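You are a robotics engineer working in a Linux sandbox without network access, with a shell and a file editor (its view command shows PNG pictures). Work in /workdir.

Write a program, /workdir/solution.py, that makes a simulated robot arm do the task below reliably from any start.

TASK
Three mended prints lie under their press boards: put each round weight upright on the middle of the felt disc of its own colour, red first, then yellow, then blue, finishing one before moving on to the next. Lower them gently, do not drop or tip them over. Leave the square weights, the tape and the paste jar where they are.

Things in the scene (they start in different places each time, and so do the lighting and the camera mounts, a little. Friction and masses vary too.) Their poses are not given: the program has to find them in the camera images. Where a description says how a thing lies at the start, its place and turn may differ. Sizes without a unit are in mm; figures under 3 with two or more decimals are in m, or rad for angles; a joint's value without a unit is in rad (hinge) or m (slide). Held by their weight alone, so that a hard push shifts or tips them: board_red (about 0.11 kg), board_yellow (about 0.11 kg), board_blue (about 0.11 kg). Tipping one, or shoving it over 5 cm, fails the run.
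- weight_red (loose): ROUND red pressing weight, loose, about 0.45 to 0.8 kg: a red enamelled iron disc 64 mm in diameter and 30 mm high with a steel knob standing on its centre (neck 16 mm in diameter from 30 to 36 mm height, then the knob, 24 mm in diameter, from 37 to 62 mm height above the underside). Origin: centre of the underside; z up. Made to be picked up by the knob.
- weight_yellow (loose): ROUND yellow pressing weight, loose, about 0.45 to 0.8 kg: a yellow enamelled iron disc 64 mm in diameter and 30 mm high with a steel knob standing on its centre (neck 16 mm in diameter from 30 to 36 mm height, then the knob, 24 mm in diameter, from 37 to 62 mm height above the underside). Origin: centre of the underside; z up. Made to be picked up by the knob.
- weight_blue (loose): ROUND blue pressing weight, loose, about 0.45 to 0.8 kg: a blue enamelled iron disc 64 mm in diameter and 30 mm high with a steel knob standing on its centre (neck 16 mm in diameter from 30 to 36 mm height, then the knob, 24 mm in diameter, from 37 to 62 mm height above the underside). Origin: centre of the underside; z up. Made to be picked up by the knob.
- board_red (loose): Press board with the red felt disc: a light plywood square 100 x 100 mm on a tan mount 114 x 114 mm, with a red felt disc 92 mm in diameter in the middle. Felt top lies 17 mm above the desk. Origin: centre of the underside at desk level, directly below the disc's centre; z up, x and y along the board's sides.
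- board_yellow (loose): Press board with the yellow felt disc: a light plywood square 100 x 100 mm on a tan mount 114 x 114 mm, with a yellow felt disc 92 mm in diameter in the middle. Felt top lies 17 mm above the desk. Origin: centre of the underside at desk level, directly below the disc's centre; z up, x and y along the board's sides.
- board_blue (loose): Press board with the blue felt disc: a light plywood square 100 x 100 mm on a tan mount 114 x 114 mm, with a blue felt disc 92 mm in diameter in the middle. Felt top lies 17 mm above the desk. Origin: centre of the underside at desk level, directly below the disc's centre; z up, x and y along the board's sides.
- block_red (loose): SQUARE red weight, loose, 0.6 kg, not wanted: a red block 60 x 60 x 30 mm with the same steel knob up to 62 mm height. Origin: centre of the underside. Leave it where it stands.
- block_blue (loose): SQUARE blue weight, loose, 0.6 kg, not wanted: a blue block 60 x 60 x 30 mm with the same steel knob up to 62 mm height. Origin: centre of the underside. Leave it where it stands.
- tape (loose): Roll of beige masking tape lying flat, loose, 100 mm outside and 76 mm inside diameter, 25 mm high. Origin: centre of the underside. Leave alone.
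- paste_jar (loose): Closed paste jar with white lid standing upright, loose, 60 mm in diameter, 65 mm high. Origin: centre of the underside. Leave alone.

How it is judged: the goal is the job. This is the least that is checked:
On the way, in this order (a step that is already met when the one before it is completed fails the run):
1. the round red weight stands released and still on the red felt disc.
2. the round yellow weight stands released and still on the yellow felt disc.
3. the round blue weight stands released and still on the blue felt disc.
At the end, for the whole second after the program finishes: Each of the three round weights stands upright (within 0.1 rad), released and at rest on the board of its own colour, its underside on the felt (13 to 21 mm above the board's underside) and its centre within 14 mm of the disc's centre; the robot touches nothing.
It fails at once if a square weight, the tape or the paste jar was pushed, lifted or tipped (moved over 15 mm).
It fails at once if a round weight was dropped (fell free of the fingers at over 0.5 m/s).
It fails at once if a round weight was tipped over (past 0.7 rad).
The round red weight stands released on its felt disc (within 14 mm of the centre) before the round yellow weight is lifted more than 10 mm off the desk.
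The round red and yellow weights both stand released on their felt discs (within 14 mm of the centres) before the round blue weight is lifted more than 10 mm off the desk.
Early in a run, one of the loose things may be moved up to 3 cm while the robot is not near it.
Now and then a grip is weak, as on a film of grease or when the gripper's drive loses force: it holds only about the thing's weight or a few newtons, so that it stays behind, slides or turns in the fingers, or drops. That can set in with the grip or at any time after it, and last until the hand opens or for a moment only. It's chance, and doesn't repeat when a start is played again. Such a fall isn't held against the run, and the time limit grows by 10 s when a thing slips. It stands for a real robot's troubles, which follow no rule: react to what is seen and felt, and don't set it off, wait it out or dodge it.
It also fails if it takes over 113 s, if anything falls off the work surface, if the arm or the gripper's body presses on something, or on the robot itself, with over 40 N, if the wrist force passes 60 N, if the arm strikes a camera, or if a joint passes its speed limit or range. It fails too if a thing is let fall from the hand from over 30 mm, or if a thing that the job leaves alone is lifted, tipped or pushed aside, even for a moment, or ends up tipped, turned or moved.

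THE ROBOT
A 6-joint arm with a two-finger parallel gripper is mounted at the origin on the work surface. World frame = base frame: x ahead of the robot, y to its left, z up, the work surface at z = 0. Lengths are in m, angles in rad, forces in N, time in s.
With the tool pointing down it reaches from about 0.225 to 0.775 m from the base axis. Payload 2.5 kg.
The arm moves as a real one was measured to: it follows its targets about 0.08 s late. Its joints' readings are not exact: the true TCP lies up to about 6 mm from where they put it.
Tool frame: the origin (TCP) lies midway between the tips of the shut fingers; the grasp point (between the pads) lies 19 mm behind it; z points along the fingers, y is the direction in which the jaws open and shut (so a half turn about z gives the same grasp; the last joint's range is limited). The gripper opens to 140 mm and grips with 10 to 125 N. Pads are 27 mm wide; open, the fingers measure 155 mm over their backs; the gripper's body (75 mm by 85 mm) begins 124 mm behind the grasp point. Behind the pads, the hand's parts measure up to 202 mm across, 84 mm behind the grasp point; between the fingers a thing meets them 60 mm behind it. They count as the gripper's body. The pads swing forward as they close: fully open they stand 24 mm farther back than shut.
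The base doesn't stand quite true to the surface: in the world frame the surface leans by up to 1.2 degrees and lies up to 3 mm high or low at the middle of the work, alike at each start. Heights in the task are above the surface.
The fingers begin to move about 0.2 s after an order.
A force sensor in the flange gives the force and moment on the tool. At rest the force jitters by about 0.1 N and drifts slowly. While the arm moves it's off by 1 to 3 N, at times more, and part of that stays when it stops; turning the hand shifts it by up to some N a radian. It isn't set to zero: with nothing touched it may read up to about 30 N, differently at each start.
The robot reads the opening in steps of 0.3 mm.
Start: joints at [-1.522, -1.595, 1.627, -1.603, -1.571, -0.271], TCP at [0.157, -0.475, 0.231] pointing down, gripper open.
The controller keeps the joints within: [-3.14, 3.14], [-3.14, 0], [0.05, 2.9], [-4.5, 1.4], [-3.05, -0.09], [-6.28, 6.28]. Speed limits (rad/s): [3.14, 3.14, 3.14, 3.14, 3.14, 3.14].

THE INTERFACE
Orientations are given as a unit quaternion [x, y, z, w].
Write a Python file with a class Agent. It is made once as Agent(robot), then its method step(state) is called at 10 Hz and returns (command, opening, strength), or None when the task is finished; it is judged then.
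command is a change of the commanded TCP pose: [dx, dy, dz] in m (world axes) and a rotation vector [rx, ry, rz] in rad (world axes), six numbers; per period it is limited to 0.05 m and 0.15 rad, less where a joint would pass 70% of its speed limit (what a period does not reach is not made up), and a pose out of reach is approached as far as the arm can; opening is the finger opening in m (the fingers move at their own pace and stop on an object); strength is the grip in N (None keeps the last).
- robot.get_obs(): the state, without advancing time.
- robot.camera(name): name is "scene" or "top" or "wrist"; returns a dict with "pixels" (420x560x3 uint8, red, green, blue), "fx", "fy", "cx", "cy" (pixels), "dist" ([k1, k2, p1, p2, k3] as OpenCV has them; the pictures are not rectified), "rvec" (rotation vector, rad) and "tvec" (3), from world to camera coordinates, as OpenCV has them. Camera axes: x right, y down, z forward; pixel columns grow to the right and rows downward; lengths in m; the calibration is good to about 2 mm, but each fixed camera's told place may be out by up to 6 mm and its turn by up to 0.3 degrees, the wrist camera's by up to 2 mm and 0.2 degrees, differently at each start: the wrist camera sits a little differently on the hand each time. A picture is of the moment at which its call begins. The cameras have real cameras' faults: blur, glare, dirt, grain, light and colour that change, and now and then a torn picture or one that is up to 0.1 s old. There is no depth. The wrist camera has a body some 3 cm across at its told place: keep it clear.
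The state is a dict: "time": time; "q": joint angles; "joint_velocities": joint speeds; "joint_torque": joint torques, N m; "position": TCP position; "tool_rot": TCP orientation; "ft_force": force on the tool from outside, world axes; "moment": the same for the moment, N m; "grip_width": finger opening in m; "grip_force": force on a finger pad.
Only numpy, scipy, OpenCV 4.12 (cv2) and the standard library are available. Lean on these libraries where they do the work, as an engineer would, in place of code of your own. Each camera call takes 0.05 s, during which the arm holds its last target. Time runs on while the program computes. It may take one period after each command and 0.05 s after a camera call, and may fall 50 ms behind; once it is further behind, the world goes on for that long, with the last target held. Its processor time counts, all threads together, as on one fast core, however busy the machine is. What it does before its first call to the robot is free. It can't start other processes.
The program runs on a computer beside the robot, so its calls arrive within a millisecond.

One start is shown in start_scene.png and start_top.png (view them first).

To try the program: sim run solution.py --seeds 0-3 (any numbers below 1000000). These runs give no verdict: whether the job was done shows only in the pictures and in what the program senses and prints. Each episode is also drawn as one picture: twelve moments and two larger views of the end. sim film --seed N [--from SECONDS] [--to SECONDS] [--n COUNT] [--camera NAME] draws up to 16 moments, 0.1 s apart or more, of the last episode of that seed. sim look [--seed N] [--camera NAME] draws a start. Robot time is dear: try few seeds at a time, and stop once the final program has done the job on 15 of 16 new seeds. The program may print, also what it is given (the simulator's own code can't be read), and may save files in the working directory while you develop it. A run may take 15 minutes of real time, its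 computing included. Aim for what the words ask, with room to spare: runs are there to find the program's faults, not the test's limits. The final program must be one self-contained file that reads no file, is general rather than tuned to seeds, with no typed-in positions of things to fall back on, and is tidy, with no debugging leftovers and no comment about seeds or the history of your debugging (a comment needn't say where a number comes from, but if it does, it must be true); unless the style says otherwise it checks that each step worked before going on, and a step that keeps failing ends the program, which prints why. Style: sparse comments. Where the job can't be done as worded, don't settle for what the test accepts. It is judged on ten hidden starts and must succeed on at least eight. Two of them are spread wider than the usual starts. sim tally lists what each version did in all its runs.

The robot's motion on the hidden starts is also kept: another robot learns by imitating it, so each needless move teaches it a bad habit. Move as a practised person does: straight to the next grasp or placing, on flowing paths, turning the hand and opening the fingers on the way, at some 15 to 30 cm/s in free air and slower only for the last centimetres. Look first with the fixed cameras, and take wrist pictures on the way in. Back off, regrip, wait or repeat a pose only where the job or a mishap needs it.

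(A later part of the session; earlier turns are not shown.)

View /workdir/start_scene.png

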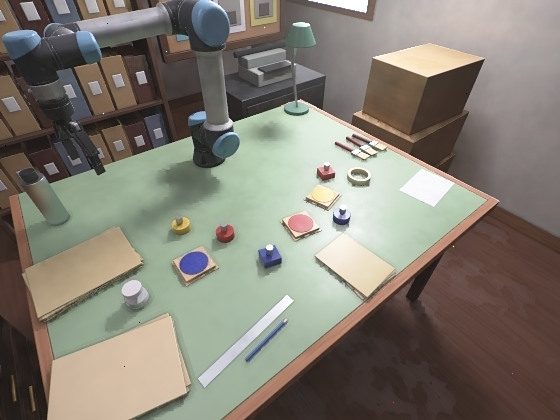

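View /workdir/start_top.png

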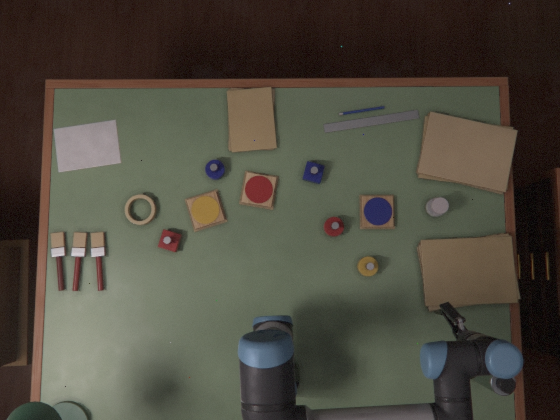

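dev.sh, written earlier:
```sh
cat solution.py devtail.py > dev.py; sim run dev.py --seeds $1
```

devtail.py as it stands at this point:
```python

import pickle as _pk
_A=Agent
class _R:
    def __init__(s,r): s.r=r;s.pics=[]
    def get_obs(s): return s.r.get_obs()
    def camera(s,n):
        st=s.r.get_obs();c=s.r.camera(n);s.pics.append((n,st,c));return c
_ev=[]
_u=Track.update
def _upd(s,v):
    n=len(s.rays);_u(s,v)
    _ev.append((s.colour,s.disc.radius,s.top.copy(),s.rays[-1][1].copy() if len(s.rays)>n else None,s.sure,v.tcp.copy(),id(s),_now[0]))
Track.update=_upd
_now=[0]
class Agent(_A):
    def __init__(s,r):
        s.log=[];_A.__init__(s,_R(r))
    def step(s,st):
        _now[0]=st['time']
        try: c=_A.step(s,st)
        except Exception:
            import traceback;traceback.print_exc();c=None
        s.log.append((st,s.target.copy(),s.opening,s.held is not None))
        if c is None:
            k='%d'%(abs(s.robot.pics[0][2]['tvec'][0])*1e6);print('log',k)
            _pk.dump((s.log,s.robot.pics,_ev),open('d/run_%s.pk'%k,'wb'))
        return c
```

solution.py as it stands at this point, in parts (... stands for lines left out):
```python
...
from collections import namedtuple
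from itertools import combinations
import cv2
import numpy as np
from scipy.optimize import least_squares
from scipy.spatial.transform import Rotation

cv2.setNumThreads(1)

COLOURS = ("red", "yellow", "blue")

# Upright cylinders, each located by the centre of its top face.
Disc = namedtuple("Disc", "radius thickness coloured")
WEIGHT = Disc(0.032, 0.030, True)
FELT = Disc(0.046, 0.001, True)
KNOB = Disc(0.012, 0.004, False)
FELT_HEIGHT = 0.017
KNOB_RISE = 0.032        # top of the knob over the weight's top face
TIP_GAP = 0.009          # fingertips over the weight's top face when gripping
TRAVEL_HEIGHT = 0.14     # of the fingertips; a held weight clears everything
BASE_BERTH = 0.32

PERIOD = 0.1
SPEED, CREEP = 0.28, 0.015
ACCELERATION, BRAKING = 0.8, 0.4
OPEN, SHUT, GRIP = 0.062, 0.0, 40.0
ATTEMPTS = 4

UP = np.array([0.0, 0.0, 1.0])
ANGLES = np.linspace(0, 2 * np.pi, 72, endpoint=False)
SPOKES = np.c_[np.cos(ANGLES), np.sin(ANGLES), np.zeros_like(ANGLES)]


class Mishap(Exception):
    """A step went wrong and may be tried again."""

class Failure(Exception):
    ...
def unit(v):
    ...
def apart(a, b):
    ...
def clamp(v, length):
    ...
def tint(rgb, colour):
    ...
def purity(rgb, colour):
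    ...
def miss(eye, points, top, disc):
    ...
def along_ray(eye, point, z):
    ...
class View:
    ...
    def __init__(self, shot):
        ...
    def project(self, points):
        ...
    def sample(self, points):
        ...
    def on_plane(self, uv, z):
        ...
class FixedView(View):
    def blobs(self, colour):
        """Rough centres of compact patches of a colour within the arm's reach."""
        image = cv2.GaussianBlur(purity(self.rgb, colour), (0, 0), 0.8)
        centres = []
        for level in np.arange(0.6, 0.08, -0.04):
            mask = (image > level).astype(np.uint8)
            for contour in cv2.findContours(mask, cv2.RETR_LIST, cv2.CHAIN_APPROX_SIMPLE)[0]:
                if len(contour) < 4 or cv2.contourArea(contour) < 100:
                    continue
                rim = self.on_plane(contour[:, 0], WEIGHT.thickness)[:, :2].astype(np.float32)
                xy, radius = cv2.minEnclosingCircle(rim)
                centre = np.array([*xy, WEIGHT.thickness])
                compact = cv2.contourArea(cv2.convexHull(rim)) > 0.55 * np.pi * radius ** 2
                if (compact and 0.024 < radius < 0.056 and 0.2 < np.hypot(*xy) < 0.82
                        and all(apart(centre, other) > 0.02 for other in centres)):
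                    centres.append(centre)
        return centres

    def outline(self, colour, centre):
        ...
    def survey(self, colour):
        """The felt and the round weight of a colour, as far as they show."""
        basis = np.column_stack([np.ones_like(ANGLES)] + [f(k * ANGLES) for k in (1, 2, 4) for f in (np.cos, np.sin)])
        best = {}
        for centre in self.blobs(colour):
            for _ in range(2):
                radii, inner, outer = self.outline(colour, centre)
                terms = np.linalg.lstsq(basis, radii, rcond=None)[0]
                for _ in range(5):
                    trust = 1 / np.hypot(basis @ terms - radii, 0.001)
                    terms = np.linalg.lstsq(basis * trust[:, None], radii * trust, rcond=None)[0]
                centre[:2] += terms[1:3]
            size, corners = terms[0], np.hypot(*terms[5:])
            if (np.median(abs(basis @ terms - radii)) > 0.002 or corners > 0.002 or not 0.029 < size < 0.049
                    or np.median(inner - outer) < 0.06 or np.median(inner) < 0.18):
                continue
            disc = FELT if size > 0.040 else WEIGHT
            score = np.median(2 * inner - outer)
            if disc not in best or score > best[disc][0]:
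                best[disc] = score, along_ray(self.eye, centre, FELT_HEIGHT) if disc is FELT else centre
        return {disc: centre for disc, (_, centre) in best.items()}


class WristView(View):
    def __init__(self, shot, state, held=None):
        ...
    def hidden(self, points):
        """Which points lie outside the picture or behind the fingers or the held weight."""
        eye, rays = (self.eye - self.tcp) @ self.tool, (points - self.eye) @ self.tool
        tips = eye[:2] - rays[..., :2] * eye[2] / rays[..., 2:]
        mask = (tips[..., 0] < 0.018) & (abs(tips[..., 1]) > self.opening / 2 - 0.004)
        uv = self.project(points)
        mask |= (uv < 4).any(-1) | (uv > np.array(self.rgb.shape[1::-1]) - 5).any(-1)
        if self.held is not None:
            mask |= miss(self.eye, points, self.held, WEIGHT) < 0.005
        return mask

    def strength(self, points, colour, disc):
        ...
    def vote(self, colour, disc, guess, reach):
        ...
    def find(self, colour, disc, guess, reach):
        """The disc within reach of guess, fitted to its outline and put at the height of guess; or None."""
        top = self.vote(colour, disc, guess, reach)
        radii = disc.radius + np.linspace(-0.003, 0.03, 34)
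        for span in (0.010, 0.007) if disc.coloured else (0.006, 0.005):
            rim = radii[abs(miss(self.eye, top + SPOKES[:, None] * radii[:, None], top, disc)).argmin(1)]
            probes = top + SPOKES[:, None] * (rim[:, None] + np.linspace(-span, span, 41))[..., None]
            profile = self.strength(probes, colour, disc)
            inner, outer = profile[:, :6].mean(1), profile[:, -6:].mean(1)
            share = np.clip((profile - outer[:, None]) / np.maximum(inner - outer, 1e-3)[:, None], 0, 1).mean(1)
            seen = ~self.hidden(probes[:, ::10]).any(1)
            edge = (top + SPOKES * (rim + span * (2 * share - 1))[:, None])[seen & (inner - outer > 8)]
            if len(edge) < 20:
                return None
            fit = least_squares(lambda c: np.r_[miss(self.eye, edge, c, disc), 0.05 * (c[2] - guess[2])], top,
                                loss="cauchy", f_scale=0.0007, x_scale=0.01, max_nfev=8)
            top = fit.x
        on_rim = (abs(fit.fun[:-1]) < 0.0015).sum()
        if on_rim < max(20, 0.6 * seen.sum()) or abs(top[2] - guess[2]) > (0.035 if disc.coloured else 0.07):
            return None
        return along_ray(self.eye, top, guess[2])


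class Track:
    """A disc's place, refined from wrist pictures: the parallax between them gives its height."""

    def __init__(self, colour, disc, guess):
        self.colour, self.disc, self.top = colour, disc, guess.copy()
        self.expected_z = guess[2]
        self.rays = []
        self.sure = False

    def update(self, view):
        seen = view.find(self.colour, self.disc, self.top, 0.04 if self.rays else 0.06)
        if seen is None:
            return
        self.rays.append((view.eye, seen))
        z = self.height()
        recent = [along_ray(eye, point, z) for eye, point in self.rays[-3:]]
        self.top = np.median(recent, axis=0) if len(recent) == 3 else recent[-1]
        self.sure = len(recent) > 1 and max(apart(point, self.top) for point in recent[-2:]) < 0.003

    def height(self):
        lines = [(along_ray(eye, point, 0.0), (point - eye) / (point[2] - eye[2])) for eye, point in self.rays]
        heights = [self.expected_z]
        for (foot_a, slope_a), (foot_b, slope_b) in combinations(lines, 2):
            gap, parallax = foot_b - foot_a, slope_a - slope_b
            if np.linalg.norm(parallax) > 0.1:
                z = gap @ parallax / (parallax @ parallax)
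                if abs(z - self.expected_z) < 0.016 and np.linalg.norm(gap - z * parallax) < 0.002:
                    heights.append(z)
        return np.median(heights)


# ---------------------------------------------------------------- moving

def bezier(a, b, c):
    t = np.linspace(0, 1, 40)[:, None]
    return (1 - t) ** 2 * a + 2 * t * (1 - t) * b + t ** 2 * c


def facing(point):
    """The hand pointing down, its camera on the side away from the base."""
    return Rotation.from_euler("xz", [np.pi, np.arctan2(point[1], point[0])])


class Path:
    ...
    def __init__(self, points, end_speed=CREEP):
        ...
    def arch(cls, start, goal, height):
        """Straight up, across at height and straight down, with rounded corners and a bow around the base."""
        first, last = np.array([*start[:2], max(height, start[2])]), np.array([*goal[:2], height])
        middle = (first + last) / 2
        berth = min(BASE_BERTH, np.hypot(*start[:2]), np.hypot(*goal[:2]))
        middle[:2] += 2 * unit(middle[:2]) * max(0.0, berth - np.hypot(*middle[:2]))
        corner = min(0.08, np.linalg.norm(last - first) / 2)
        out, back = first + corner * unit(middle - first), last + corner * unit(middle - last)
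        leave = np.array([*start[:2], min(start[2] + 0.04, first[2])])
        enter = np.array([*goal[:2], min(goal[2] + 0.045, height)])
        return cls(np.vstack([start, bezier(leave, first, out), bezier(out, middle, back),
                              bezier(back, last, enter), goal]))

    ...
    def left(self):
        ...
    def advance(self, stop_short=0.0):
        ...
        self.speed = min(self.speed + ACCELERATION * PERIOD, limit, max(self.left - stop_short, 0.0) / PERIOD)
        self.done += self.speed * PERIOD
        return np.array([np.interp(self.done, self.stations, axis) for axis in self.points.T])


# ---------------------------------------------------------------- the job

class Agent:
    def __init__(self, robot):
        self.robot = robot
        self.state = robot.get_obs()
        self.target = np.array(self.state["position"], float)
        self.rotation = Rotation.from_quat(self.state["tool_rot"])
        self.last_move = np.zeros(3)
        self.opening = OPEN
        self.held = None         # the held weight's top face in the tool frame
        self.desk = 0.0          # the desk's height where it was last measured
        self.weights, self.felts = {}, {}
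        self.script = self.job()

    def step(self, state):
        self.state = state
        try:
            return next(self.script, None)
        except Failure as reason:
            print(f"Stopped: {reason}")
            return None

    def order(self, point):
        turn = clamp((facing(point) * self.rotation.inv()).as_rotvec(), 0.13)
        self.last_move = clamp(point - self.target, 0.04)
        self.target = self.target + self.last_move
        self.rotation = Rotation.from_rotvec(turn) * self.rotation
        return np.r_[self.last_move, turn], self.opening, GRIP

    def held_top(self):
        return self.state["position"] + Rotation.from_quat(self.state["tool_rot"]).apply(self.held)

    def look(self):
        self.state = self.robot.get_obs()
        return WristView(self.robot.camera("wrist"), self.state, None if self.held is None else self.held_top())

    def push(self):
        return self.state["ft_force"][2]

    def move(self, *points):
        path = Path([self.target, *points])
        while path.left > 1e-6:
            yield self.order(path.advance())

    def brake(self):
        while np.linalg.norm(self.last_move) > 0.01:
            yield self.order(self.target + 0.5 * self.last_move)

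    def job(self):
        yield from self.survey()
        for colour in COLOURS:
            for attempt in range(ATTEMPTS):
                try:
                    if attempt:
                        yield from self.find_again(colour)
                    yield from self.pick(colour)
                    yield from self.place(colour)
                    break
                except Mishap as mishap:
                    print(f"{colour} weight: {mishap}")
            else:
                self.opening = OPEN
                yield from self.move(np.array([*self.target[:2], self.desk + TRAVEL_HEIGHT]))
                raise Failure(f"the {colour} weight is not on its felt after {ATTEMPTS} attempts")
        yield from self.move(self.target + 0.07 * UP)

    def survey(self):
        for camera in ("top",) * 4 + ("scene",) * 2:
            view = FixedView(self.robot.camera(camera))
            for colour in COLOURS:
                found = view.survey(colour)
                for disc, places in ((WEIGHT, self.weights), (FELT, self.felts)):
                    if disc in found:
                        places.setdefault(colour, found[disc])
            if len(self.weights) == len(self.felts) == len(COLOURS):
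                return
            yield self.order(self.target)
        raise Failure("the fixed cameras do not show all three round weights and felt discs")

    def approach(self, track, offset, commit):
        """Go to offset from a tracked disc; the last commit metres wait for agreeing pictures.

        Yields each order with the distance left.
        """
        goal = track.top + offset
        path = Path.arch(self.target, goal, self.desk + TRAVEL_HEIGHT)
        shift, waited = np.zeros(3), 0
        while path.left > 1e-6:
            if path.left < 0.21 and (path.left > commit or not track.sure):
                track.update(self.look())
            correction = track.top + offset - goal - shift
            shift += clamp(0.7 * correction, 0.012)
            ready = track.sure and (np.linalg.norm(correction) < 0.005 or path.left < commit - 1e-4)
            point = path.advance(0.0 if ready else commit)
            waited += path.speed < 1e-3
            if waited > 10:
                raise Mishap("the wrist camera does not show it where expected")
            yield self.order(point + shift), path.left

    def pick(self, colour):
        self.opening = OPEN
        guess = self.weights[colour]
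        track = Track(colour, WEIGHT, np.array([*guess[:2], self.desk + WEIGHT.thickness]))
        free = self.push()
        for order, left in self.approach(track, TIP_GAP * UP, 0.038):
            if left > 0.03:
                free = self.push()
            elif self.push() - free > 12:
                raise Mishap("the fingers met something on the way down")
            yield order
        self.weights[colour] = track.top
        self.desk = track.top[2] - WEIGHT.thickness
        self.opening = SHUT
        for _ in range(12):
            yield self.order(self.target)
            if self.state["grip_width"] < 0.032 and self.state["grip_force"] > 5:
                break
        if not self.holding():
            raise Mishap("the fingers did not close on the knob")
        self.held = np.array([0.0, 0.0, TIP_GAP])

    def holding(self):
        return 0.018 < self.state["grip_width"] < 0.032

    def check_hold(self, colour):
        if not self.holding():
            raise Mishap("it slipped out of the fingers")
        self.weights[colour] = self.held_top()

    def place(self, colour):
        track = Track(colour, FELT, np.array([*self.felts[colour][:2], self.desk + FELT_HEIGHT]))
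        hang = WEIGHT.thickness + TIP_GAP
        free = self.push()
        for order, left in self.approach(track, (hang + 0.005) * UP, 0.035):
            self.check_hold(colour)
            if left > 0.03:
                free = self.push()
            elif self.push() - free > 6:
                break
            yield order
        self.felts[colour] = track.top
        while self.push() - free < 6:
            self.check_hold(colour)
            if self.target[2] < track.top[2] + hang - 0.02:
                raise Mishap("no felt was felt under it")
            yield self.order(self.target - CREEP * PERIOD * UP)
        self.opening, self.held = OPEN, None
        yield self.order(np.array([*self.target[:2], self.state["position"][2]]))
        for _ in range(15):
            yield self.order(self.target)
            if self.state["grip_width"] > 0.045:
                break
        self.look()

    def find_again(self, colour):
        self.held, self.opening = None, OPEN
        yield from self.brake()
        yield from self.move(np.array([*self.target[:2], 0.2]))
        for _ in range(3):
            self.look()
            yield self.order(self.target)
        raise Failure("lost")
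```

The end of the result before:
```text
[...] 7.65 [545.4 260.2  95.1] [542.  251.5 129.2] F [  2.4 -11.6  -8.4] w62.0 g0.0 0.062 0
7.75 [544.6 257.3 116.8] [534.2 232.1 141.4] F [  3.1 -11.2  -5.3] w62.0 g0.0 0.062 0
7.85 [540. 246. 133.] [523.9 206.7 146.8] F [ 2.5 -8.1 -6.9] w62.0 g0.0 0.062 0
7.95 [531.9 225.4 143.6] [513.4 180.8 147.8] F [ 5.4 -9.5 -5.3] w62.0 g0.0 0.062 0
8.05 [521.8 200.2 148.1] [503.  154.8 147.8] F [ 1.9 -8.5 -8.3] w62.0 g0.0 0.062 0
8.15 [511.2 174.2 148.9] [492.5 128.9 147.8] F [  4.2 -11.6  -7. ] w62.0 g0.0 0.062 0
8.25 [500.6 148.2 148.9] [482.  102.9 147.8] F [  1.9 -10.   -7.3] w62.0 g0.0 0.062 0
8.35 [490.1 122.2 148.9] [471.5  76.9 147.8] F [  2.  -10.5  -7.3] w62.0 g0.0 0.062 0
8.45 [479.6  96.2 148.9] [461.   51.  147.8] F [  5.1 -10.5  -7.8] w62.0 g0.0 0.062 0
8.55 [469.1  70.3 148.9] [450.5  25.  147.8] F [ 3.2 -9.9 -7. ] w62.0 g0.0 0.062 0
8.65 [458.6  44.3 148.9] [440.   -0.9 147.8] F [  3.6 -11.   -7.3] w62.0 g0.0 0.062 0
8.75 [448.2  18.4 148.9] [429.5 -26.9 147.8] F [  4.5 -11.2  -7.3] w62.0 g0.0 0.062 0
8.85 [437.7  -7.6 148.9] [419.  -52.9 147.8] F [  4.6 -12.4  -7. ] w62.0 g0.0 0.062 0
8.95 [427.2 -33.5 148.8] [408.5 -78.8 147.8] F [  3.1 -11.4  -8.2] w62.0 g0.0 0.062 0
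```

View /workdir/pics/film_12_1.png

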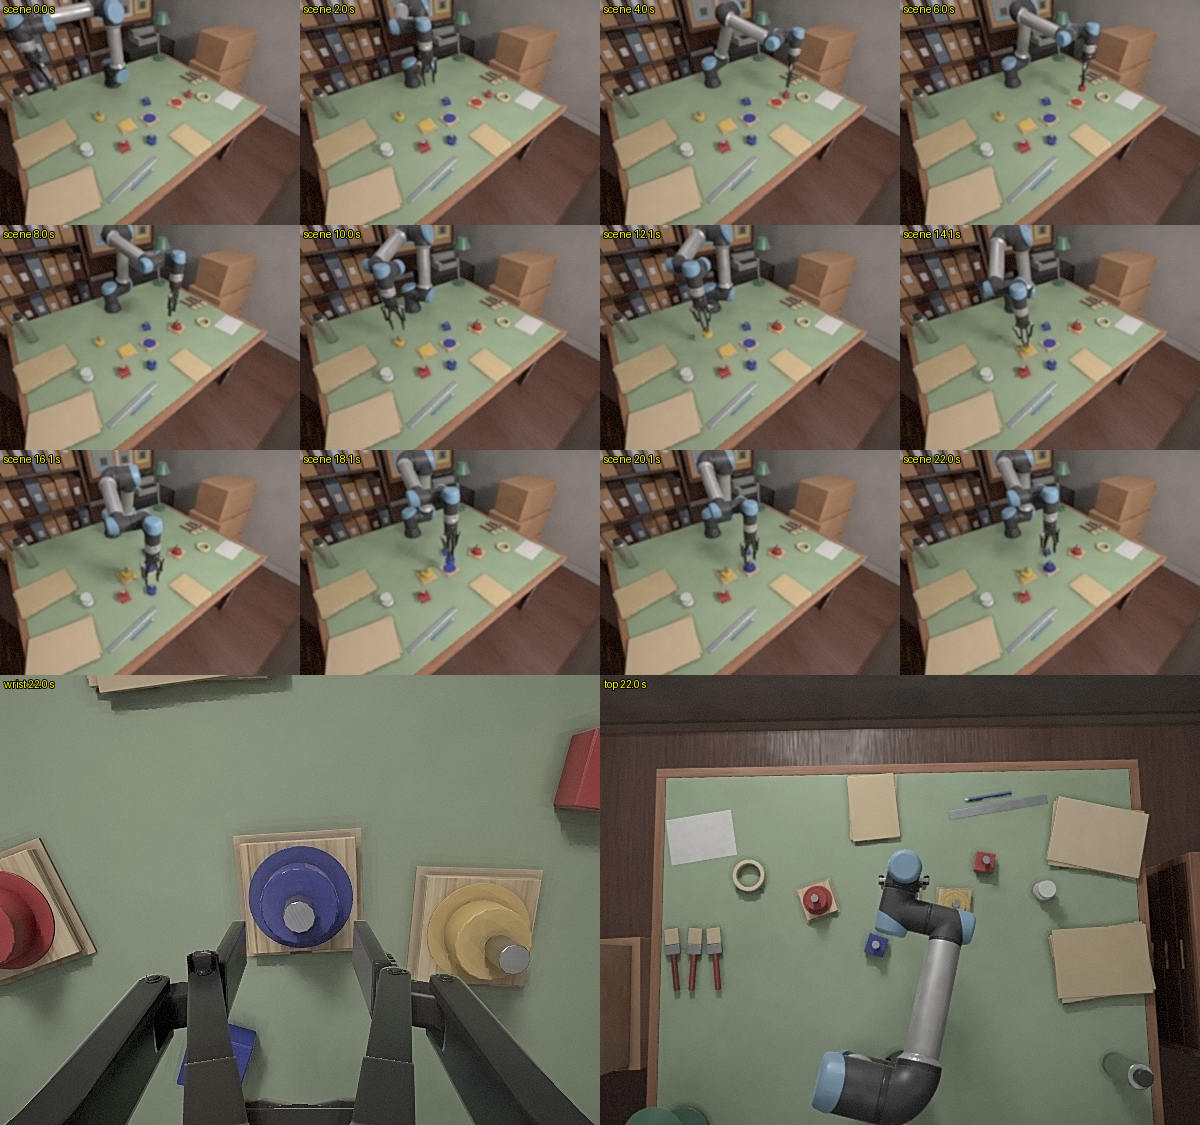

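```bash
cd /workdir; cat > t4.py <<'E'
src=open('solution.py').read().replace("        return along_ray(self.eye, top, guess[2])","        return top,edge[abs(fit.fun[:-1])<0.0015],on_rim/seen.sum()")
exec(src)
import pickle,glob,time,itertools
np.set_printoptions(precision=1,suppress=True,linewidth=170)
sheet=[]
for f in sorted(glob.glob('d/run*')):
  log,pics,ev=pickle.load(open(f,'rb'));print(f)
  W=[p for p in pics if p[0]=='wrist']
  for _,grp in itertools.groupby(ev,lambda e:(e[0],e[1])):
    grp=list(grp);c=grp[0][0];disc=WEIGHT if grp[0][1]<.04 else FELT;g=grp[-1][2]
    P=[min(W,key=lambda p:np.linalg.norm(p[1]['position']-e[5])) for e in grp]
    obs=[];kn=[];hs=[]
    for _,st,sh in P:
        held=None if disc is WEIGHT else st['position']-TIP_GAP*UP
        v=WristView(sh,st,held);r=v.find(c,disc,g,.04)
        if r:obs.append((v.eye,*r))
        if disc is WEIGHT:
            r=v.find(c,KNOB,g+KNOB_RISE*UP,.05)
            kn.append(None if r is None else ((along_ray(v.eye,r[0],g[2]+KNOB_RISE)-g)[:2]*1e3,round((r[0][2]-g[2])*1e3-32),round(r[2],2)))
        else:
            v.held=None;r=v.find(c,WEIGHT._replace(radius=.032+dr),held,.012)
            hs.append(None if r is None else ((r[0]-st['position'])@v.tool*1e3,round(r[2],2)))
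    fit=least_squares(lambda p:np.concatenate([miss(e,pts,p[:3],disc)-p[3] for e,t,pts,_ in obs]),np.r_[g,0],loss='cauchy',f_scale=1e-3,x_scale=.01)
    if disc is WEIGHT: dr=fit.x[3]
    print(c,disc.radius,'used',g*1e3,'joint',fit.x*1e3,len(obs),len(P),np.array([o[3] for o in obs])*100)
    for k in kn+hs:print('      ',k if k is None else [str(x) for x in k])
    sheet+=[P[-1][2]['pixels'][100:330,160:400]]
    if disc is FELT:
        i=[k for k,p in enumerate(W) if p is P[-1]][0]+1
        if i<len(W):
          _,st,sh=W[i];v=WristView(sh,st);r=v.find(c,KNOB,g+.062*UP,.04);sheet.append(sh['pixels'][100:330,160:400])
          print('   verify',st['position']*1e3,None if r is None else ((along_ray(v.eye,r[0],g[2]+.062)-g)*1e3,r[2]))
while len(sheet)%6:sheet.append(sheet[0]*0)
cv2.imwrite('w.png',np.vstack([np.hstack(sheet[i:i+6]) for i in range(0,len(sheet),6)])[...,::-1])
E
python3 t4.py
```

View /workdir/w.png

```text
d/run_130.pk
red 0.032 used [431.4 197.8  38.2] joint [430.6 198.   37.4  -1.5] 7 7 [100.   97.2  97.2 100.  100.  100.  100. ]
       ['[-2.2 -0.3]', '0', '1.0']
       ['[-1.6  0. ]', '0', '1.0']
       ['[-0.9  0.3]', '-2', '1.0']
       ['[-0.2  0.1]', '1', '1.0']
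       ['[0.6 0.1]', '0', '1.0']
       ['[1.1 0.2]', '3', '1.0']
       ['[1.4 0.4]', '2', '1.0']
red 0.046 used [571.7 216.3  24.4] joint [571.5 217.2  23.4  -1.7] 7 7 [100. 100. 100. 100. 100. 100. 100.]
       ['[-4.2  1.4 18.8]', '1.0']
       None
       None
       ['[-3.6  2.  18.4]', '1.0']
       None
       None
       None
   verify [571.7 216.3  63. ] (array([ 1.6, -0.9, 62. ]), np.float64(1.0))
yellow 0.032 used [636.9 -68.6  33.1] joint [638.  -68.4  33.7  -0. ] 7 7 [ 86.2  96.6 100.   92.7 100.  100.  100. ]
       ['[3.9 3.1]', '-15', '1.0']
       ['[3.3 2.1]', '-3', '1.0']
       ['[2.7 1.3]', '9', '1.0']
       ['[2.  0.8]', '10', '1.0']
       ['[1.7 0.4]', '4', '1.0']
       ['[1.  0.2]', '-5', '1.0']
       ['[0.5 0.2]', '-8', '1.0']
d/run_23939.pk
red 0.032 used [526.3 387.4  37.8] joint [526.4 387.5  38.9  -1.3] 6 6 [100. 100. 100. 100. 100. 100.]
       ['[ 7.7 18.3]', '4', '1.0']
       ['[-0.4 -0.2]', '4', '1.0']
       ['[-0.1 -0.2]', '2', '1.0']
       ['[0.4 0. ]', '2', '1.0']
       ['[1.  0.5]', '4', '1.0']
       ['[1.3 0.8]', '5', '1.0']
red 0.046 used [545.7 260.5  18.3] joint [546.3 260.7  18.6  -1. ] 4 7 [100. 100. 100. 100.]
       None
       None
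       ['[-2.6 -0.2 17.3]', '1.0']
       ['[-2.5 -0.4 17.5]', '0.92']
       None
       None
       None
   verify [545.7 260.5  65.1] (array([-1.3,  0.3, 62. ]), np.float64(1.0))
yellow 0.032 used [ 342.5 -280.7   37.8] joint [ 343.1 -281.    36.6    0.3] 7 7 [ 85.7 100.  100.  100.  100.  100.  100. ]
       ['[5.5 3.1]', '-2', '1.0']
       ['[4.4 1.6]', '-3', '1.0']
       ['[3.4 0.5]', '0', '1.0']
       ['[ 2.9 -0.1]', '5', '1.0']
       ['[ 1.7 -0.5]', '1', '1.0']
       ['[ 1.1 -0.5]', '-1', '1.0']
       ['[ 0.8 -0.8]', '-1', '1.0']
yellow 0.046 used [ 520.  -170.2   23. ] joint [ 519.6 -169.6   22.6    0.3] 7 7 [100. 100. 100. 100. 100. 100. 100.]
       ['[-2.8 -1.6 18.4]', '1.0']
       ['[-2.9 -1.6 18.2]', '1.0']
       ['[-3.1 -1.3 18.6]', '1.0']
       None
       None
       None
       None
   verify [ 520.  -170.2   63.8] (array([ 0.6,  0.4, 62. ]), np.float64(1.0))
blue 0.032 used [ 714.  -112.4   38.6] joint [ 713.8 -112.    39.    -1.2] 6 6 [ 94.4 100.  100.  100.  100.  100. ]
       ['[-0.8  1.8]', '0', '1.0']
       ['[-0.3  0.9]', '1', '1.0']
       ['[-0.4  0.3]', '6', '1.0']
       ['[-0.  -0.2]', '10', '1.0']
       ['[ 1.  -0.6]', '13', '1.0']
       ['[ 1.3 -0.7]', '11', '1.0']
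blue 0.046 used [559.7  -9.3  25.6] joint [560.2  -9.3  27.6  -1.6] 3 8 [100. 100. 100.]
       ['[-2.7 -0.8 19.6]', '1.0']
       ['[-0.6 -0.8 12.2]', '0.88']
       ['[ 0.5 -0.7  4. ]', '0.88']
       None
       ['[ 11.4  -5.4 -12.3]', '0.97']
       None
       None
       None
   verify [559.8  -9.2  68. ] (array([ 1.4,  0. , 62. ]), np.float64(1.0))
```

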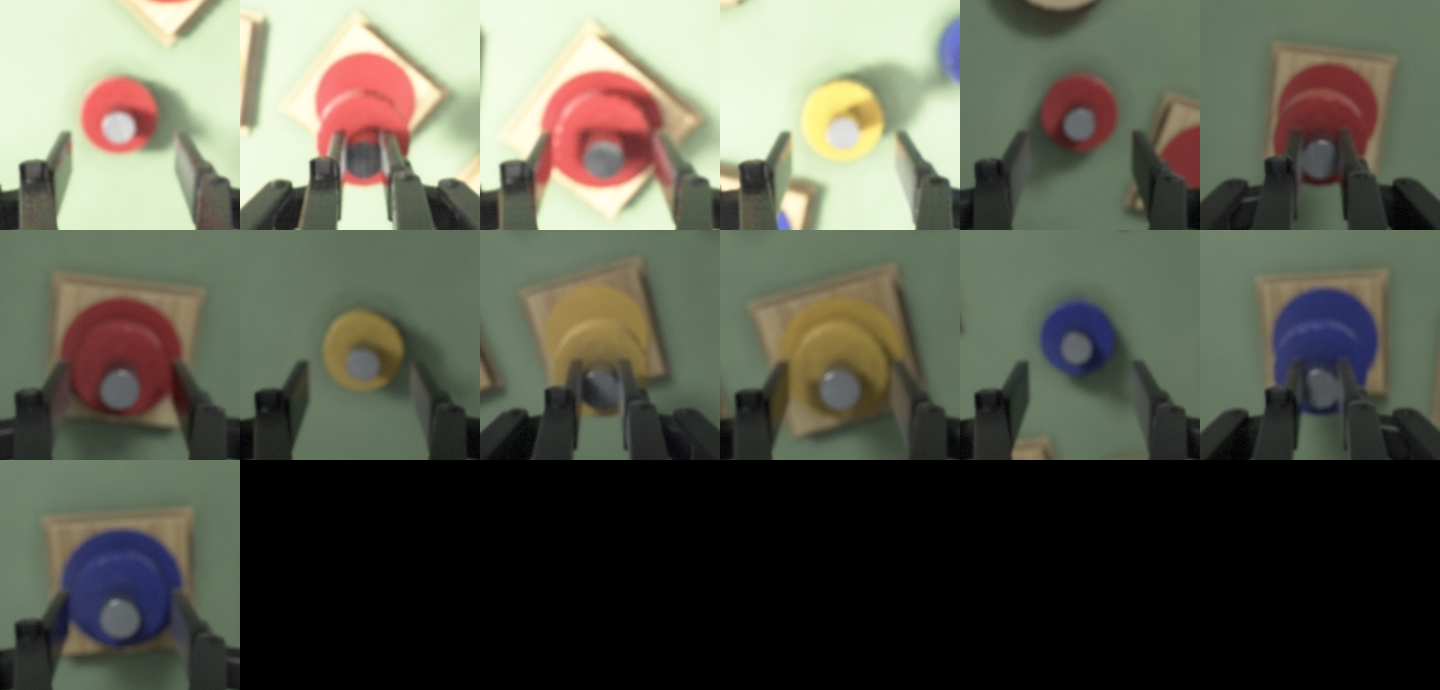

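```bash
cd /workdir; cat > exp.py <<'E'

class Agent(Agent):
    def job(self):
        global GRIP
        yield from self.survey()
        for colour in COLOURS:
            self.opening=0.045
            track = Track(colour, WEIGHT, self.weights[colour])
            for order,left in self.approach(track, TIP_GAP*UP,0.038): yield order
            for _ in range(3): yield self.order(self.target)
            f=self.push()
            while self.push()-f<4: yield self.order(self.target-0.001*UP)
            z=self.state['position'][2]
            print(colour,'est',track.top.round(4),'touch z %.4f w %.4f'%(z,self.state['grip_width']))
            yield from self.move(np.array([*self.target[:2],z+0.016]))
            GRIP=15;self.opening=0
            for _ in range(7): yield self.order(self.target)
            out=[]
            for _ in range(9):
                yield self.order(self.target-0.001*UP);out.append(round(self.push()-f,1))
                if out[-1]>35:break
            print(np.array(out),self.state['grip_force'])
            self.opening=OPEN
            for _ in range(5): yield self.order(self.target)
E
cat solution.py exp.py > e.py; sim run e.py --seeds 1-2
```

```text
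seed 1: ran (24.85 s)
  peaks (forces smoothed over 0.04 s; joint_speed as a share of its limit): {'wrist_N': 39.09, 'joint_speed': 0.29}
  printed:
    red est [0.5263 0.3874 0.0378] touch z 0.0309 w 0.0450
    [ 8.1 16.8 25.4 34.2 34.7 37. ] 19.778289050445892
    yellow est [ 0.3425 -0.2808  0.0375] touch z 0.0348 w 0.0450
    [12.8 26.7 35.2] 18.834389954974995
    blue est [ 0.7139 -0.1124  0.0385] touch z 0.0304 w 0.0450
    [ 6.9 14.5 21.6 29.  33.5 35.9] 18.85300957734671
seed 2: ran (21.48 s, 0.08 s of it while the program computed)
  peaks (forces smoothed over 0.04 s; joint_speed as a share of its limit): {'wrist_N': 39.4, 'joint_speed': 0.18}
  printed:
    red est [ 0.5957 -0.3466  0.0387] touch z 0.0325 w 0.0450
    [ 7.6 15.4 23.1 30.8 34.2 35.8] 19.07073025583454
    yellow est [0.627  0.1018 0.0329] touch z 0.0304 w 0.0450
    [ 8.9 17.5 26.4 34.4 37. ] 18.64346242871875
    blue est [ 0.6416 -0.194   0.0336] touch z 0.0314 w 0.0450
    [ 8.4 16.2 24.3 31.9 36.1] 19.101885369920453
seed 1 drawn, picture: /workdir/pics/film_14_1.png
seed 2 drawn, picture: /workdir/pics/film_14_2.png
2 run
```

```bash
cd /workdir; python3 - <<'E'
s=open('solution.py').read()
def rep(a,b):
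    global s
    assert s.count(a)==1,a
    s=s.replace(a,b)
rep('''KNOB_RISE = 0.032        # top of the knob over the weight's top face
TIP_GAP = 0.009          # fingertips over the weight's top face when gripping
''','''KNOB_HEIGHT = 0.062
GRIP_HEIGHT = 0.038      # of the fingertips over the weight's underside
ON_CENTRE = 0.007
''')
rep('''ACCELERATION, BRAKING = 0.8, 0.4
OPEN, SHUT, GRIP = 0.062, 0.0, 40.0
ATTEMPTS = 4
''','''ACCELERATION, BRAKING = 0.8, 0.35
OPEN, SHUT = 0.062, 0.0
FIRM, LIGHT = 40.0, 20.0
ATTEMPTS = 5
''')
rep('''Disc = namedtuple("Disc", "radius thickness coloured")
WEIGHT = Disc(0.032, 0.030, True)
FELT = Disc(0.046, 0.001, True)
KNOB = Disc(0.012, 0.004, False)
FELT_HEIGHT = 0.017
KNOB_HEIGHT = 0.062
''','''Disc = namedtuple("Disc", "name radius thickness height coloured")
WEIGHT = Disc("weight", 0.032, 0.030, 0.030, True)
FELT = Disc("felt", 0.046, 0.001, 0.017, True)
KNOB = Disc("knob", 0.012, 0.004, 0.062, False)
''')
rep("0, 2 * np.pi, 72,","0, 2 * np.pi, 96,")
rep('''"""The felt and the round weight of a colour, as far as they show."""''','''"""The "felt", round "weight" and square "block" of a colour, as far as they show."""''')
rep('''> 0.002 or corners > 0.002 or not 0.029''','''> 0.002 or not 0.029''')
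rep('''            disc = FELT if size > 0.040 else WEIGHT
            score = np.median(2 * inner - outer)
            if disc not in best or score > best[disc][0]:
                best[disc] = score, along_ray(self.eye, centre, FELT_HEIGHT) if disc is FELT else centre
        return {disc: centre for disc, (_, centre) in best.items()}
''','''            kind = "block" if corners > 0.002 else "felt" if size > 0.040 else "weight"
            score = np.median(2 * inner - outer)
            if kind not in best or score > best[kind][0]:
                best[kind] = score, along_ray(self.eye, centre, FELT.height) if kind == "felt" else centre
        return {kind: centre for kind, (_, centre) in best.items()}
''')
rep('''self.held, WEIGHT) < 0.005''','''self.held, WEIGHT) < 0.003''')
rep("(0.010, 0.007) if","(0.008, 0.006) if")
rep('''            if len(edge) < 20:''','''            if len(edge) < 16:''')
rep('''            fit = least_squares(lambda c: np.r_[miss(self.eye, edge, c, disc), 0.05 * (c[2] - guess[2])], top,
                                loss="cauchy", f_scale=0.0007, x_scale=0.01, max_nfev=8)
''','''            fit = least_squares(lambda c: np.r_[miss(self.eye, edge, c, disc), 0.05 * (c[2] - guess[2])], top,
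                                loss="cauchy", f_scale=0.0007, x_scale=0.01, max_nfev=8)
''')
rep("max(20, 0.6 * seen.sum())","max(16, 0.72 * seen.sum())")
a=s.index("class Track:");b=s.index("# ---------------------------------------------------------------- moving")
s=s[:a]+'''class Track:
    """A disc's place, refined from wrist pictures: the parallax between them corrects its height."""

    def __init__(self, colour, disc, xy, floor, reach=0.06, decoy=None):
        self.colour, self.disc, self.reach, self.decoy = colour, disc, reach, decoy
        self.expected_z = floor + disc.height
        self.top = np.array([*xy[:2], self.expected_z])
        self.rays = []
        self.sure = False

    @property
    def foot(self):
        return self.top - self.disc.height * UP

    def update(self, view):
        seen = view.find(self.colour, self.disc, self.top, 0.045 if self.rays else self.reach)
        if seen is None or (self.decoy is not None and apart(seen, self.decoy) < 0.04):
            return
        self.rays.append((view.eye, seen))
        z = self.height()
        recent = [along_ray(eye, point, z) for eye, point in self.rays[-3:]]
        self.top = np.median(recent, axis=0) if len(recent) == 3 else recent[-1]
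        self.sure = len(recent) > 1 and max(apart(point, self.top) for point in recent[-2:]) < 0.003

    def height(self):
        lines = [(along_ray(eye, point, 0.0), (point - eye) / (point[2] - eye[2])) for eye, point in self.rays]
        heights = [self.expected_z]
        for (foot_a, slope_a), (foot_b, slope_b) in combinations(lines, 2):
            gap, parallax = foot_b - foot_a, slope_a - slope_b
            if np.linalg.norm(parallax) > 0.1:
                z = gap @ parallax / (parallax @ parallax)
                if abs(z - self.expected_z) < 0.016 and np.linalg.norm(gap - z * parallax) < 0.002:
                    heights.append(z)
        return (np.median(heights) + self.expected_z) / 2


'''+s[b:]
s=s[:s.index("class Agent:")]+'''class Agent:
    def __init__(self, robot):
        self.robot = robot
        self.state = robot.get_obs()
        self.target = np.array(self.state["position"], float)
        self.rotation = Rotation.from_quat(self.state["tool_rot"])
        self.last_move = np.zeros(3)
        self.opening, self.strength = OPEN, FIRM
        self.carrying = False
        self.desk = 0.0          # the desk's height where it was last measured
        self.places = {}         # by (kind, colour)
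        self.script = self.job()

    def step(self, state):
        self.state = state
        try:
            point = next(self.script, None)
        except Failure as reason:
            print(f"Stopped: {reason}")
            return None
        if point is None:
            return None
        turn = clamp((facing(point) * self.rotation.inv()).as_rotvec(), 0.13)
        self.last_move = clamp(point - self.target, 0.04)
        self.target = self.target + self.last_move
        self.rotation = Rotation.from_rotvec(turn) * self.rotation
        return np.r_[self.last_move, turn], self.opening, self.strength

    # The methods below that are generators yield one TCP target per period.

    def job(self):
        yield from self.survey()
        for colour in COLOURS:
            yield from self.transfer(colour)
        yield from self.move(self.target + 0.07 * UP)
        print("All three weights stand on their felts.")

    def survey(self):
        wanted = {(kind, colour) for kind in ("weight", "felt") for colour in COLOURS}
        for camera in ("top",) * 4 + ("scene",) * 2:
            view = FixedView(self.robot.camera(camera))
            for colour in COLOURS:
                for kind, centre in view.survey(colour).items():
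                    if all(apart(centre, known) > 0.05 for known in self.places.values()):
                        self.places.setdefault((kind, colour), centre)
            if wanted <= self.places.keys():
                return
            yield self.target
        raise Failure(f"the fixed cameras do not show {sorted(wanted - self.places.keys())}")

    def transfer(self, colour):
        track = Track(colour, WEIGHT, self.places["weight", colour], self.desk, decoy=self.places.get(("block", colour)))
        for attempt in range(ATTEMPTS):
            try:
                if attempt:
                    track = yield from self.find_again(colour)
                    if self.on_centre(colour, track.top):
                        return
                yield from self.pick(track)
                yield from self.place(colour)
                yield from self.check_placed(colour)
                return
            except Mishap as mishap:
                print(f"{colour} weight: {mishap}")
                yield from self.let_go(colour)
        yield from self.move(self.above(self.target, TRAVEL_HEIGHT))
        raise Failure(f"the {colour} weight is not on its felt after {ATTEMPTS} attempts")

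    def pick(self, track):
        free = self.push()
        for point, left in self.approach(track, GRIP_HEIGHT, commit=0.038):
            self.places["weight", track.colour] = track.top
            if left > 0.03:
                free = self.push()
            elif self.push() - free > 12:
                yield self.state["position"] + 0.005 * UP
                raise Mishap("the fingers met something on the way down")
            yield point
        if track.disc is WEIGHT:
            self.desk = track.foot[2]
        self.opening, self.strength = SHUT, FIRM
        for _ in range(12):
            yield self.target
            if self.state["grip_width"] < 0.032 and (self.state["grip_force"] > 5 or not self.holding()):
                break
        if not self.holding():
            raise Mishap("the fingers did not close on the knob")
        self.carrying = True

    def place(self, colour):
        track = Track(colour, FELT, self.places["felt", colour], self.desk)
        loads = []
        for point, left in self.approach(track, FELT.height + GRIP_HEIGHT + 0.005, commit=0.03):
            self.check_hold(colour)
            if track.sure:
                self.places["felt", colour] = track.top
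            if left < 0.06:
                self.strength = LIGHT      # the pads then slide before an early touch can press hard
            if left < 0.035 and self.push() - np.median(loads[-6:]) > 8:
                break
            loads.append(self.push())
            yield point
        if not track.sure:
            raise Mishap("it met something on the way down")
        yield from self.touch_down(colour, np.median(loads[-6:]), track.top[2] + GRIP_HEIGHT - 0.015)
        yield from self.release()

    def touch_down(self, colour, hanging, lowest):
        """Creep down until the wrist is relieved of the load for two periods running."""
        touched = False
        while True:
            self.check_hold(colour)
            if self.push() - hanging > (3.0 if touched else 4.5):
                if touched:
                    return
                touched = True
                yield np.array([*self.target[:2], max(self.target[2], self.state["position"][2] - 0.0003)])
            elif self.target[2] < lowest:
                raise Mishap("nothing was felt under it")
            else:
                touched = False
                yield self.target - CREEP * PERIOD * UP

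    def release(self):
        self.opening, self.carrying = OPEN, False
        for _ in range(15):
            if self.state["grip_width"] > 0.040:
                return
            yield self.target
        raise Failure("the fingers do not open")

    def check_placed(self, colour):
        expected = self.places["felt", colour] + KNOB.height * UP
        for _ in range(4):
            knob = self.look().find(colour, KNOB, expected, 0.03)
            if knob is not None and self.on_centre(colour, knob):
                return
            yield self.target
        raise Mishap("it is not seen on the middle of its felt")

    def let_go(self, colour):
        """Come to rest with an empty, open hand; a weight still held is set down where it was picked up."""
        if self.carrying and self.holding():
            self.strength = LIGHT
            path = Path.arch(self.target, self.picked_at + 0.006 * UP, self.desk + TRAVEL_HEIGHT)
            while path.left > 1e-6:
                yield path.advance()
            yield from self.touch_down(colour, self.push(), self.picked_at[2] - 0.015)
        self.opening = OPEN
        while np.linalg.norm(self.last_move) > 0.01:
            yield self.target + 0.5 * self.last_move
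        yield from self.release()

    def find_again(self, colour):
        """Look for the weight by its knob, which also shows against the felt, from ever higher above its last place."""
        last = self.places["weight", colour]
        for height, reach in ((0.0, 0.03), (TRAVEL_HEIGHT + 0.02, 0.09), (0.28, 0.16)):
            if height:
                clear = np.array([*self.target[:2], max(self.target[2], self.desk + 0.11)])
                yield from self.move(clear, self.above(last, height))
            track = Track(colour, KNOB, last, self.support(last), reach, self.places.get(("block", colour)))
            for _ in range(3):
                track.update(self.look())
                if track.sure:
                    eye, seen = track.rays[-1]
                    floor = self.support(seen)
                    return Track(colour, KNOB, along_ray(eye, seen, floor + KNOB.height), floor, decoy=track.decoy)
                yield self.target
        raise Failure(f"the {colour} weight is not seen standing near where it was lost")

    def approach(self, track, height, commit):
        """Go to height over a tracked thing's foot; the last commit metres wait for agreeing pictures.

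        Yields each target with the distance left.
        """
        goal = track.foot + height * UP
        path = Path.arch(self.target, goal, self.desk + TRAVEL_HEIGHT)
        shift, waited = np.zeros(3), 0
        while path.left > 1e-6:
            committed = path.left < commit - 1e-4
            if path.left < 0.2 and not committed:
                track.update(self.look())
            correction = track.foot + height * UP - goal - shift
            shift += clamp(0.7 * correction, 0.012)
            ready = committed or (track.sure and np.linalg.norm(correction) < 0.005)
            point = path.advance(0.0 if ready else commit)
            waited += path.speed < 1e-3
            if waited > 10:
                raise Mishap(f"the wrist camera does not show the {track.disc.name} where expected")
            yield point + shift, path.left

    def move(self, *points):
        path = Path([self.target, *points])
        while path.left > 1e-6:
            yield path.advance()

    def look(self):
        self.state = self.robot.get_obs()
        held = self.state["position"] - (GRIP_HEIGHT - WEIGHT.height) * UP if self.carrying else None
        return WristView(self.robot.camera("wrist"), self.state, held)

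    def push(self):
        return self.state["ft_force"][2]

    def holding(self):
        return 0.017 < self.state["grip_width"] < 0.032

    def check_hold(self, colour):
        self.places["weight", colour] = np.array(self.state["position"])
        if not self.holding():
            raise Mishap("it slipped out of the fingers")

    def on_centre(self, colour, point):
        return apart(point, self.places["felt", colour]) < ON_CENTRE

    def above(self, point, height):
        return np.array([*point[:2], self.desk + height])

    def support(self, point):
        """The height at which a weight at this place stands: on a board, across its edge or on the desk."""
        nearest = min(apart(point, self.places["felt", colour]) for colour in COLOURS)
        return self.desk + FELT.height * np.interp(nearest, [0.055, 0.10], [1, 0])
'''
rep('''        self.carrying = True
''','''        self.carrying, self.picked_at = True, self.target
''')
rep('''        self.carrying = False
        self.desk''','''        self.carrying, self.picked_at = False, None
        self.desk''')
s=s.replace("WEIGHT.thickness)[:, :2]","WEIGHT.height)[:, :2]").replace("[*xy, WEIGHT.thickness]","[*xy, WEIGHT.height]")
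open('solution.py','w').write(s)
E
sed -i 's/s.held is not None/s.carrying/' devtail.py
cat > t5.py <<'E'
from solution import *
import pickle,glob,time,itertools,sys
np.set_printoptions(precision=1,suppress=True,linewidth=170)
for f in sorted(glob.glob('d/run*')):
  log,pics,ev=pickle.load(open(f,'rb'));print(f)
  W=[p for p in pics if p[0]=='wrist']
  pl={}
  v=FixedView(pics[0][2])
  for c in COLOURS: pl[c]=v.survey(c)
  for _,grp in itertools.groupby(ev,lambda e:(e[0],e[1])):
    grp=list(grp);c=grp[0][0];disc=WEIGHT if grp[0][1]<.04 else FELT;g=grp[-1][2]
    P=[min(W,key=lambda p:np.linalg.norm(p[1]['position']-e[5])) for e in grp]
    o=[]
    for _,st,sh in P:
        held=None if disc is WEIGHT else st['position']-.008*UP
        t=time.time();v=WristView(sh,st,held);r=v.find(c,disc,g+[.02,-.02,0],.06)
        o.append(None if r is None else (r-g)[:2]*1e3)
    print(c,disc.name,*o,'%.0fms'%((time.time()-t)*1e3))
  n=k=0
  for _,st,sh in W:
    v=WristView(sh,st)
    for c in('red','blue'):
      b=pl[c]['block']
      if not v.hidden(b[None])[0]:
        n+=1;k+=v.find(c,WEIGHT,b,.03) is not None
  print('blocks taken for round',k,n)
E
python3 t5.py
```

```text
d/run_130.pk
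red weight [-2.5  0.8] [-1.8  0.2] [-0.6 -0.3] [-0.4  0. ] [0.  0.1] [0.1 0.1] [ 0.1 -0.1] 27ms
red felt [-0.6  1.6] [-0.3  2.3] [0.2 1.6] [-0.   0.7] [0.1 0.4] [ 0.2 -0. ] [-0.3 -0.6] 31ms
yellow weight [2.9 1.1] [2.6 1.1] [2.3 0.6] [1.4 0.1] [0.6 0.1] [0.2 0.2] [-0.4  0.2] 30ms
blocks taken for round 3 5
d/run_23939.pk
red weight [ 7.5 19.6] [-0.3  0.2] [-0.1  0.1] [-0.   0.1] [-0. -0.] [ 0.2 -0.1] 30ms
red felt None None [0.8 0.5] [0.8 0.1] [0.7 0.2] [0.4 0. ] [-0.1  0.1] 33ms
yellow weight [4.8 0.9] [ 2.5 -0.4] [ 1.8 -0.3] [ 1.1 -0.2] [ 0.6 -0.2] [ 0.1 -0. ] [-0.2  0.1] 25ms
yellow felt [-1.2  1.8] [-0.5  0.8] [-0.4  0.6] [0.2 0.3] [0.2 0.1] [0.1 0.1] [-0.1  0.1] 28ms
blue weight [-0.   2.4] [-0.2  1. ] [-0.3  0.4] [-0.   0.2] [ 0.  -0.1] [ 0.1 -0.1] 27ms
blue felt None None None None None [-0.4  0. ] [-0.2  0. ] [-0.  -0.2] 30ms
blocks taken for round 0 13
```

```bash
cd /workdir; python3 - <<'E'
s=open('solution.py').read()
def rep(a,b):
    global s
    assert s.count(a)==1,a
    s=s.replace(a,b)
rep("TRAVEL_HEIGHT = 0.14     #","TRAVEL_HEIGHT = 0.145    #")
rep('''        return along_ray(self.eye, top, guess[2])
''','''        if disc is KNOB and np.median(purity(self.sample(probes[seen, -3:]), colour)) < 0.15:
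            return None
        return along_ray(self.eye, top, guess[2])
''')
rep('''        first, last = np.array([*start[:2], max(height''','''        if apart(start, goal) < 0.025:
            height = max(start[2], goal[2] + 0.05)
        first, last = np.array([*start[:2], max(height''')
rep('''        self.places = {}         # by (kind, colour)
''','''        self.places = {}         # by (kind, colour)
        self.surveyed = {}       # the places known from the fixed cameras only
        self.survey_errors = [np.zeros(3)]
''')
rep('''            if wanted <= self.places.keys():
''','''            if wanted <= self.places.keys():
                self.surveyed = dict(self.places)
''')
rep('''                if attempt:
                    track =''','''                if attempt:
                    yield from self.let_go(colour)
                    track =''')
rep('''                yield from self.let_go(colour)
        yield from self.move(self.above(self.target, TRAVEL_HEIGHT))
''','''        yield from self.move(self.above(self.target, TRAVEL_HEIGHT))
''')
rep('''            self.places["weight", track.colour] = track.top
            if left > 0.03:''','''            self.note("weight", track)
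            if left < 0.005:
                self.opening, self.strength = SHUT, FIRM
            if left > 0.03:''')
rep('''        self.opening, self.strength = SHUT, FIRM
        for _''','''        for _''')
rep('''            if track.sure:
                self.places["felt", colour] = track.top
''','''            self.note("felt", track)
''')
rep("((0.0, 0.03), (TRAVEL_HEIGHT + 0.02, 0.09), (0.28, 0.16))","((0.0, 0.06), (TRAVEL_HEIGHT + 0.02, 0.09), (0.28, 0.16))")
rep('''            correction = track.foot + height * UP - goal - shift
''','''            correction = track.foot + height * UP - goal - shift
            if waited > 2 and not track.sure:      # back off to see what the hand hides
                correction += 0.06 * UP - 0.04 * unit(goal * [1, 1, 0])
''')
rep("if waited > 10:","if waited > 25:")
rep('''    def push(self):''','''    def note(self, kind, track):
        """Keep a place confirmed by the wrist camera, and correct those not yet seen by the same error."""
        if not track.sure:
            return
        key = kind, track.colour
        self.places[key] = track.top
        if key in self.surveyed:
            self.survey_errors.append(track.top - self.surveyed.pop(key))
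            for other, centre in self.surveyed.items():
                self.places[other] = centre + np.median(self.survey_errors, axis=0) * [1, 1, 0]

    def push(self):''')
rep('''        return apart(point, self.places["felt", colour]) < ON_CENTRE''','''        felt = "felt", colour
        return felt not in self.surveyed and apart(point, self.places[felt]) < ON_CENTRE''')
rep('''self.places["felt", colour] + KNOB.height * UP''','''self.above(self.places["felt", colour], FELT.height + KNOB.height)''')
open('solution.py','w').write(s)
s=open('devtail.py').read()
s=s.replace("        if c is None:","""        if c is None:
            for x in _msg: print(x)""").replace("_now=[0]","_now=[0];_msg=[]")
s+='''    def check_placed(s,c):
        f=s.places['felt',c];z=s.state['position'][2]
        v=s.look();k=v.find(c,KNOB,np.r_[f[:2],z+0.024],0.03) if 0 else None
        yield from _A.check_placed(s,c)
'''*0+'''    def on_centre(s,c,p):
        f=s.places['felt',c]
        _msg.append('%.1f %s off %.1f mm; touch-expected %.1f; felt z %.1f'%(s.state['time'],c,apart(p,f)*1e3,(s.state['position'][2]-f[2]-GRIP_HEIGHT)*1e3,f[2]*1e3))
        return _A.on_centre(s,c,p)
'''
open('devtail.py','w').write(s)
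E
rm d/run*; sh dev.sh 2-7
```

```text
seed 2: ran (24.5 s)
  peaks (forces smoothed over 0.04 s; joint_speed as a share of its limit): {'wrist_N': 14.83, 'joint_speed': 0.23}
  printed:
    yellow weight: it slipped out of the fingers
    All three weights stand on their felts.
    7.8 red off 1.4 mm; touch-expected 1.4; felt z 19.9
    11.6 yellow off 266.9 mm; touch-expected 54.0; felt z 17.0
    15.8 yellow off 2.2 mm; touch-expected 2.5; felt z 22.0
    22.4 blue off 2.8 mm; touch-expected 2.7; felt z 20.3
    log 10662
seed 3: ran (18.55 s)
  peaks (forces smoothed over 0.04 s; joint_speed as a share of its limit): {'wrist_N': 12.87, 'joint_speed': 0.26}
  printed:
    All three weights stand on their felts.
    5.7 red off 0.9 mm; touch-expected -3.6; felt z 24.0
    10.8 yellow off 0.6 mm; touch-expected 5.7; felt z 21.2
    16.4 blue off 0.8 mm; touch-expected 4.3; felt z 20.4
    log 7663
seed 4: ran (23.35 s)
  peaks (forces smoothed over 0.04 s; joint_speed as a share of its limit): {'wrist_N': 32.53, 'joint_speed': 0.22}
  printed:
    All three weights stand on their felts.
    7.8 red off 2.2 mm; touch-expected 5.5; felt z 17.6
    14.1 yellow off 0.9 mm; touch-expected 9.0; felt z 19.0
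    21.2 blue off 2.4 mm; touch-expected -1.8; felt z 20.2
    log 8413
seed 5: ran (21.5 s)
  peaks (forces smoothed over 0.04 s; joint_speed as a share of its limit): {'wrist_N': 11.32, 'joint_speed': 0.29}
  printed:
    All three weights stand on their felts.
    7.8 red off 2.6 mm; touch-expected -1.5; felt z 20.4
    13.3 yellow off 1.6 mm; touch-expected 2.4; felt z 16.6
    19.4 blue off 1.4 mm; touch-expected -0.6; felt z 17.2
    log 7684
seed 6: ran (19.45 s)
  peaks (forces smoothed over 0.04 s; joint_speed as a share of its limit): {'wrist_N': 20.79, 'joint_speed': 0.22}
  printed:
    All three weights stand on their felts.
    6.7 red off 1.3 mm; touch-expected 1.3; felt z 20.5
    11.8 yellow off 2.4 mm; touch-expected 2.6; felt z 22.7
    17.3 blue off 1.5 mm; touch-expected 2.6; felt z 21.0
    log 15816
seed 7: ran (22.55 s)
  peaks (forces smoothed over 0.04 s; joint_speed as a share of its limit): {'wrist_N': 16.33, 'joint_speed': 0.26}
  printed:
    All three weights stand on their felts.
    7.1 red off 0.6 mm; touch-expected -0.3; felt z 20.5
    14.1 yellow off 2.7 mm; touch-expected 1.7; felt z 21.2
    20.4 blue off 0.9 mm; touch-expected -2.9; felt z 21.5
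    log 3479
seed 2 drawn, picture: /workdir/pics/film_20_2.png
seed 3 drawn, picture: /workdir/pics/film_20_3.png
seed 4 drawn, picture: /workdir/pics/film_20_4.png
seed 5 drawn, picture: /workdir/pics/film_20_5.png
seed 6 drawn, picture: /workdir/pics/film_20_6.png
seed 7 drawn, picture: /workdir/pics/film_20_7.png
6 run
```

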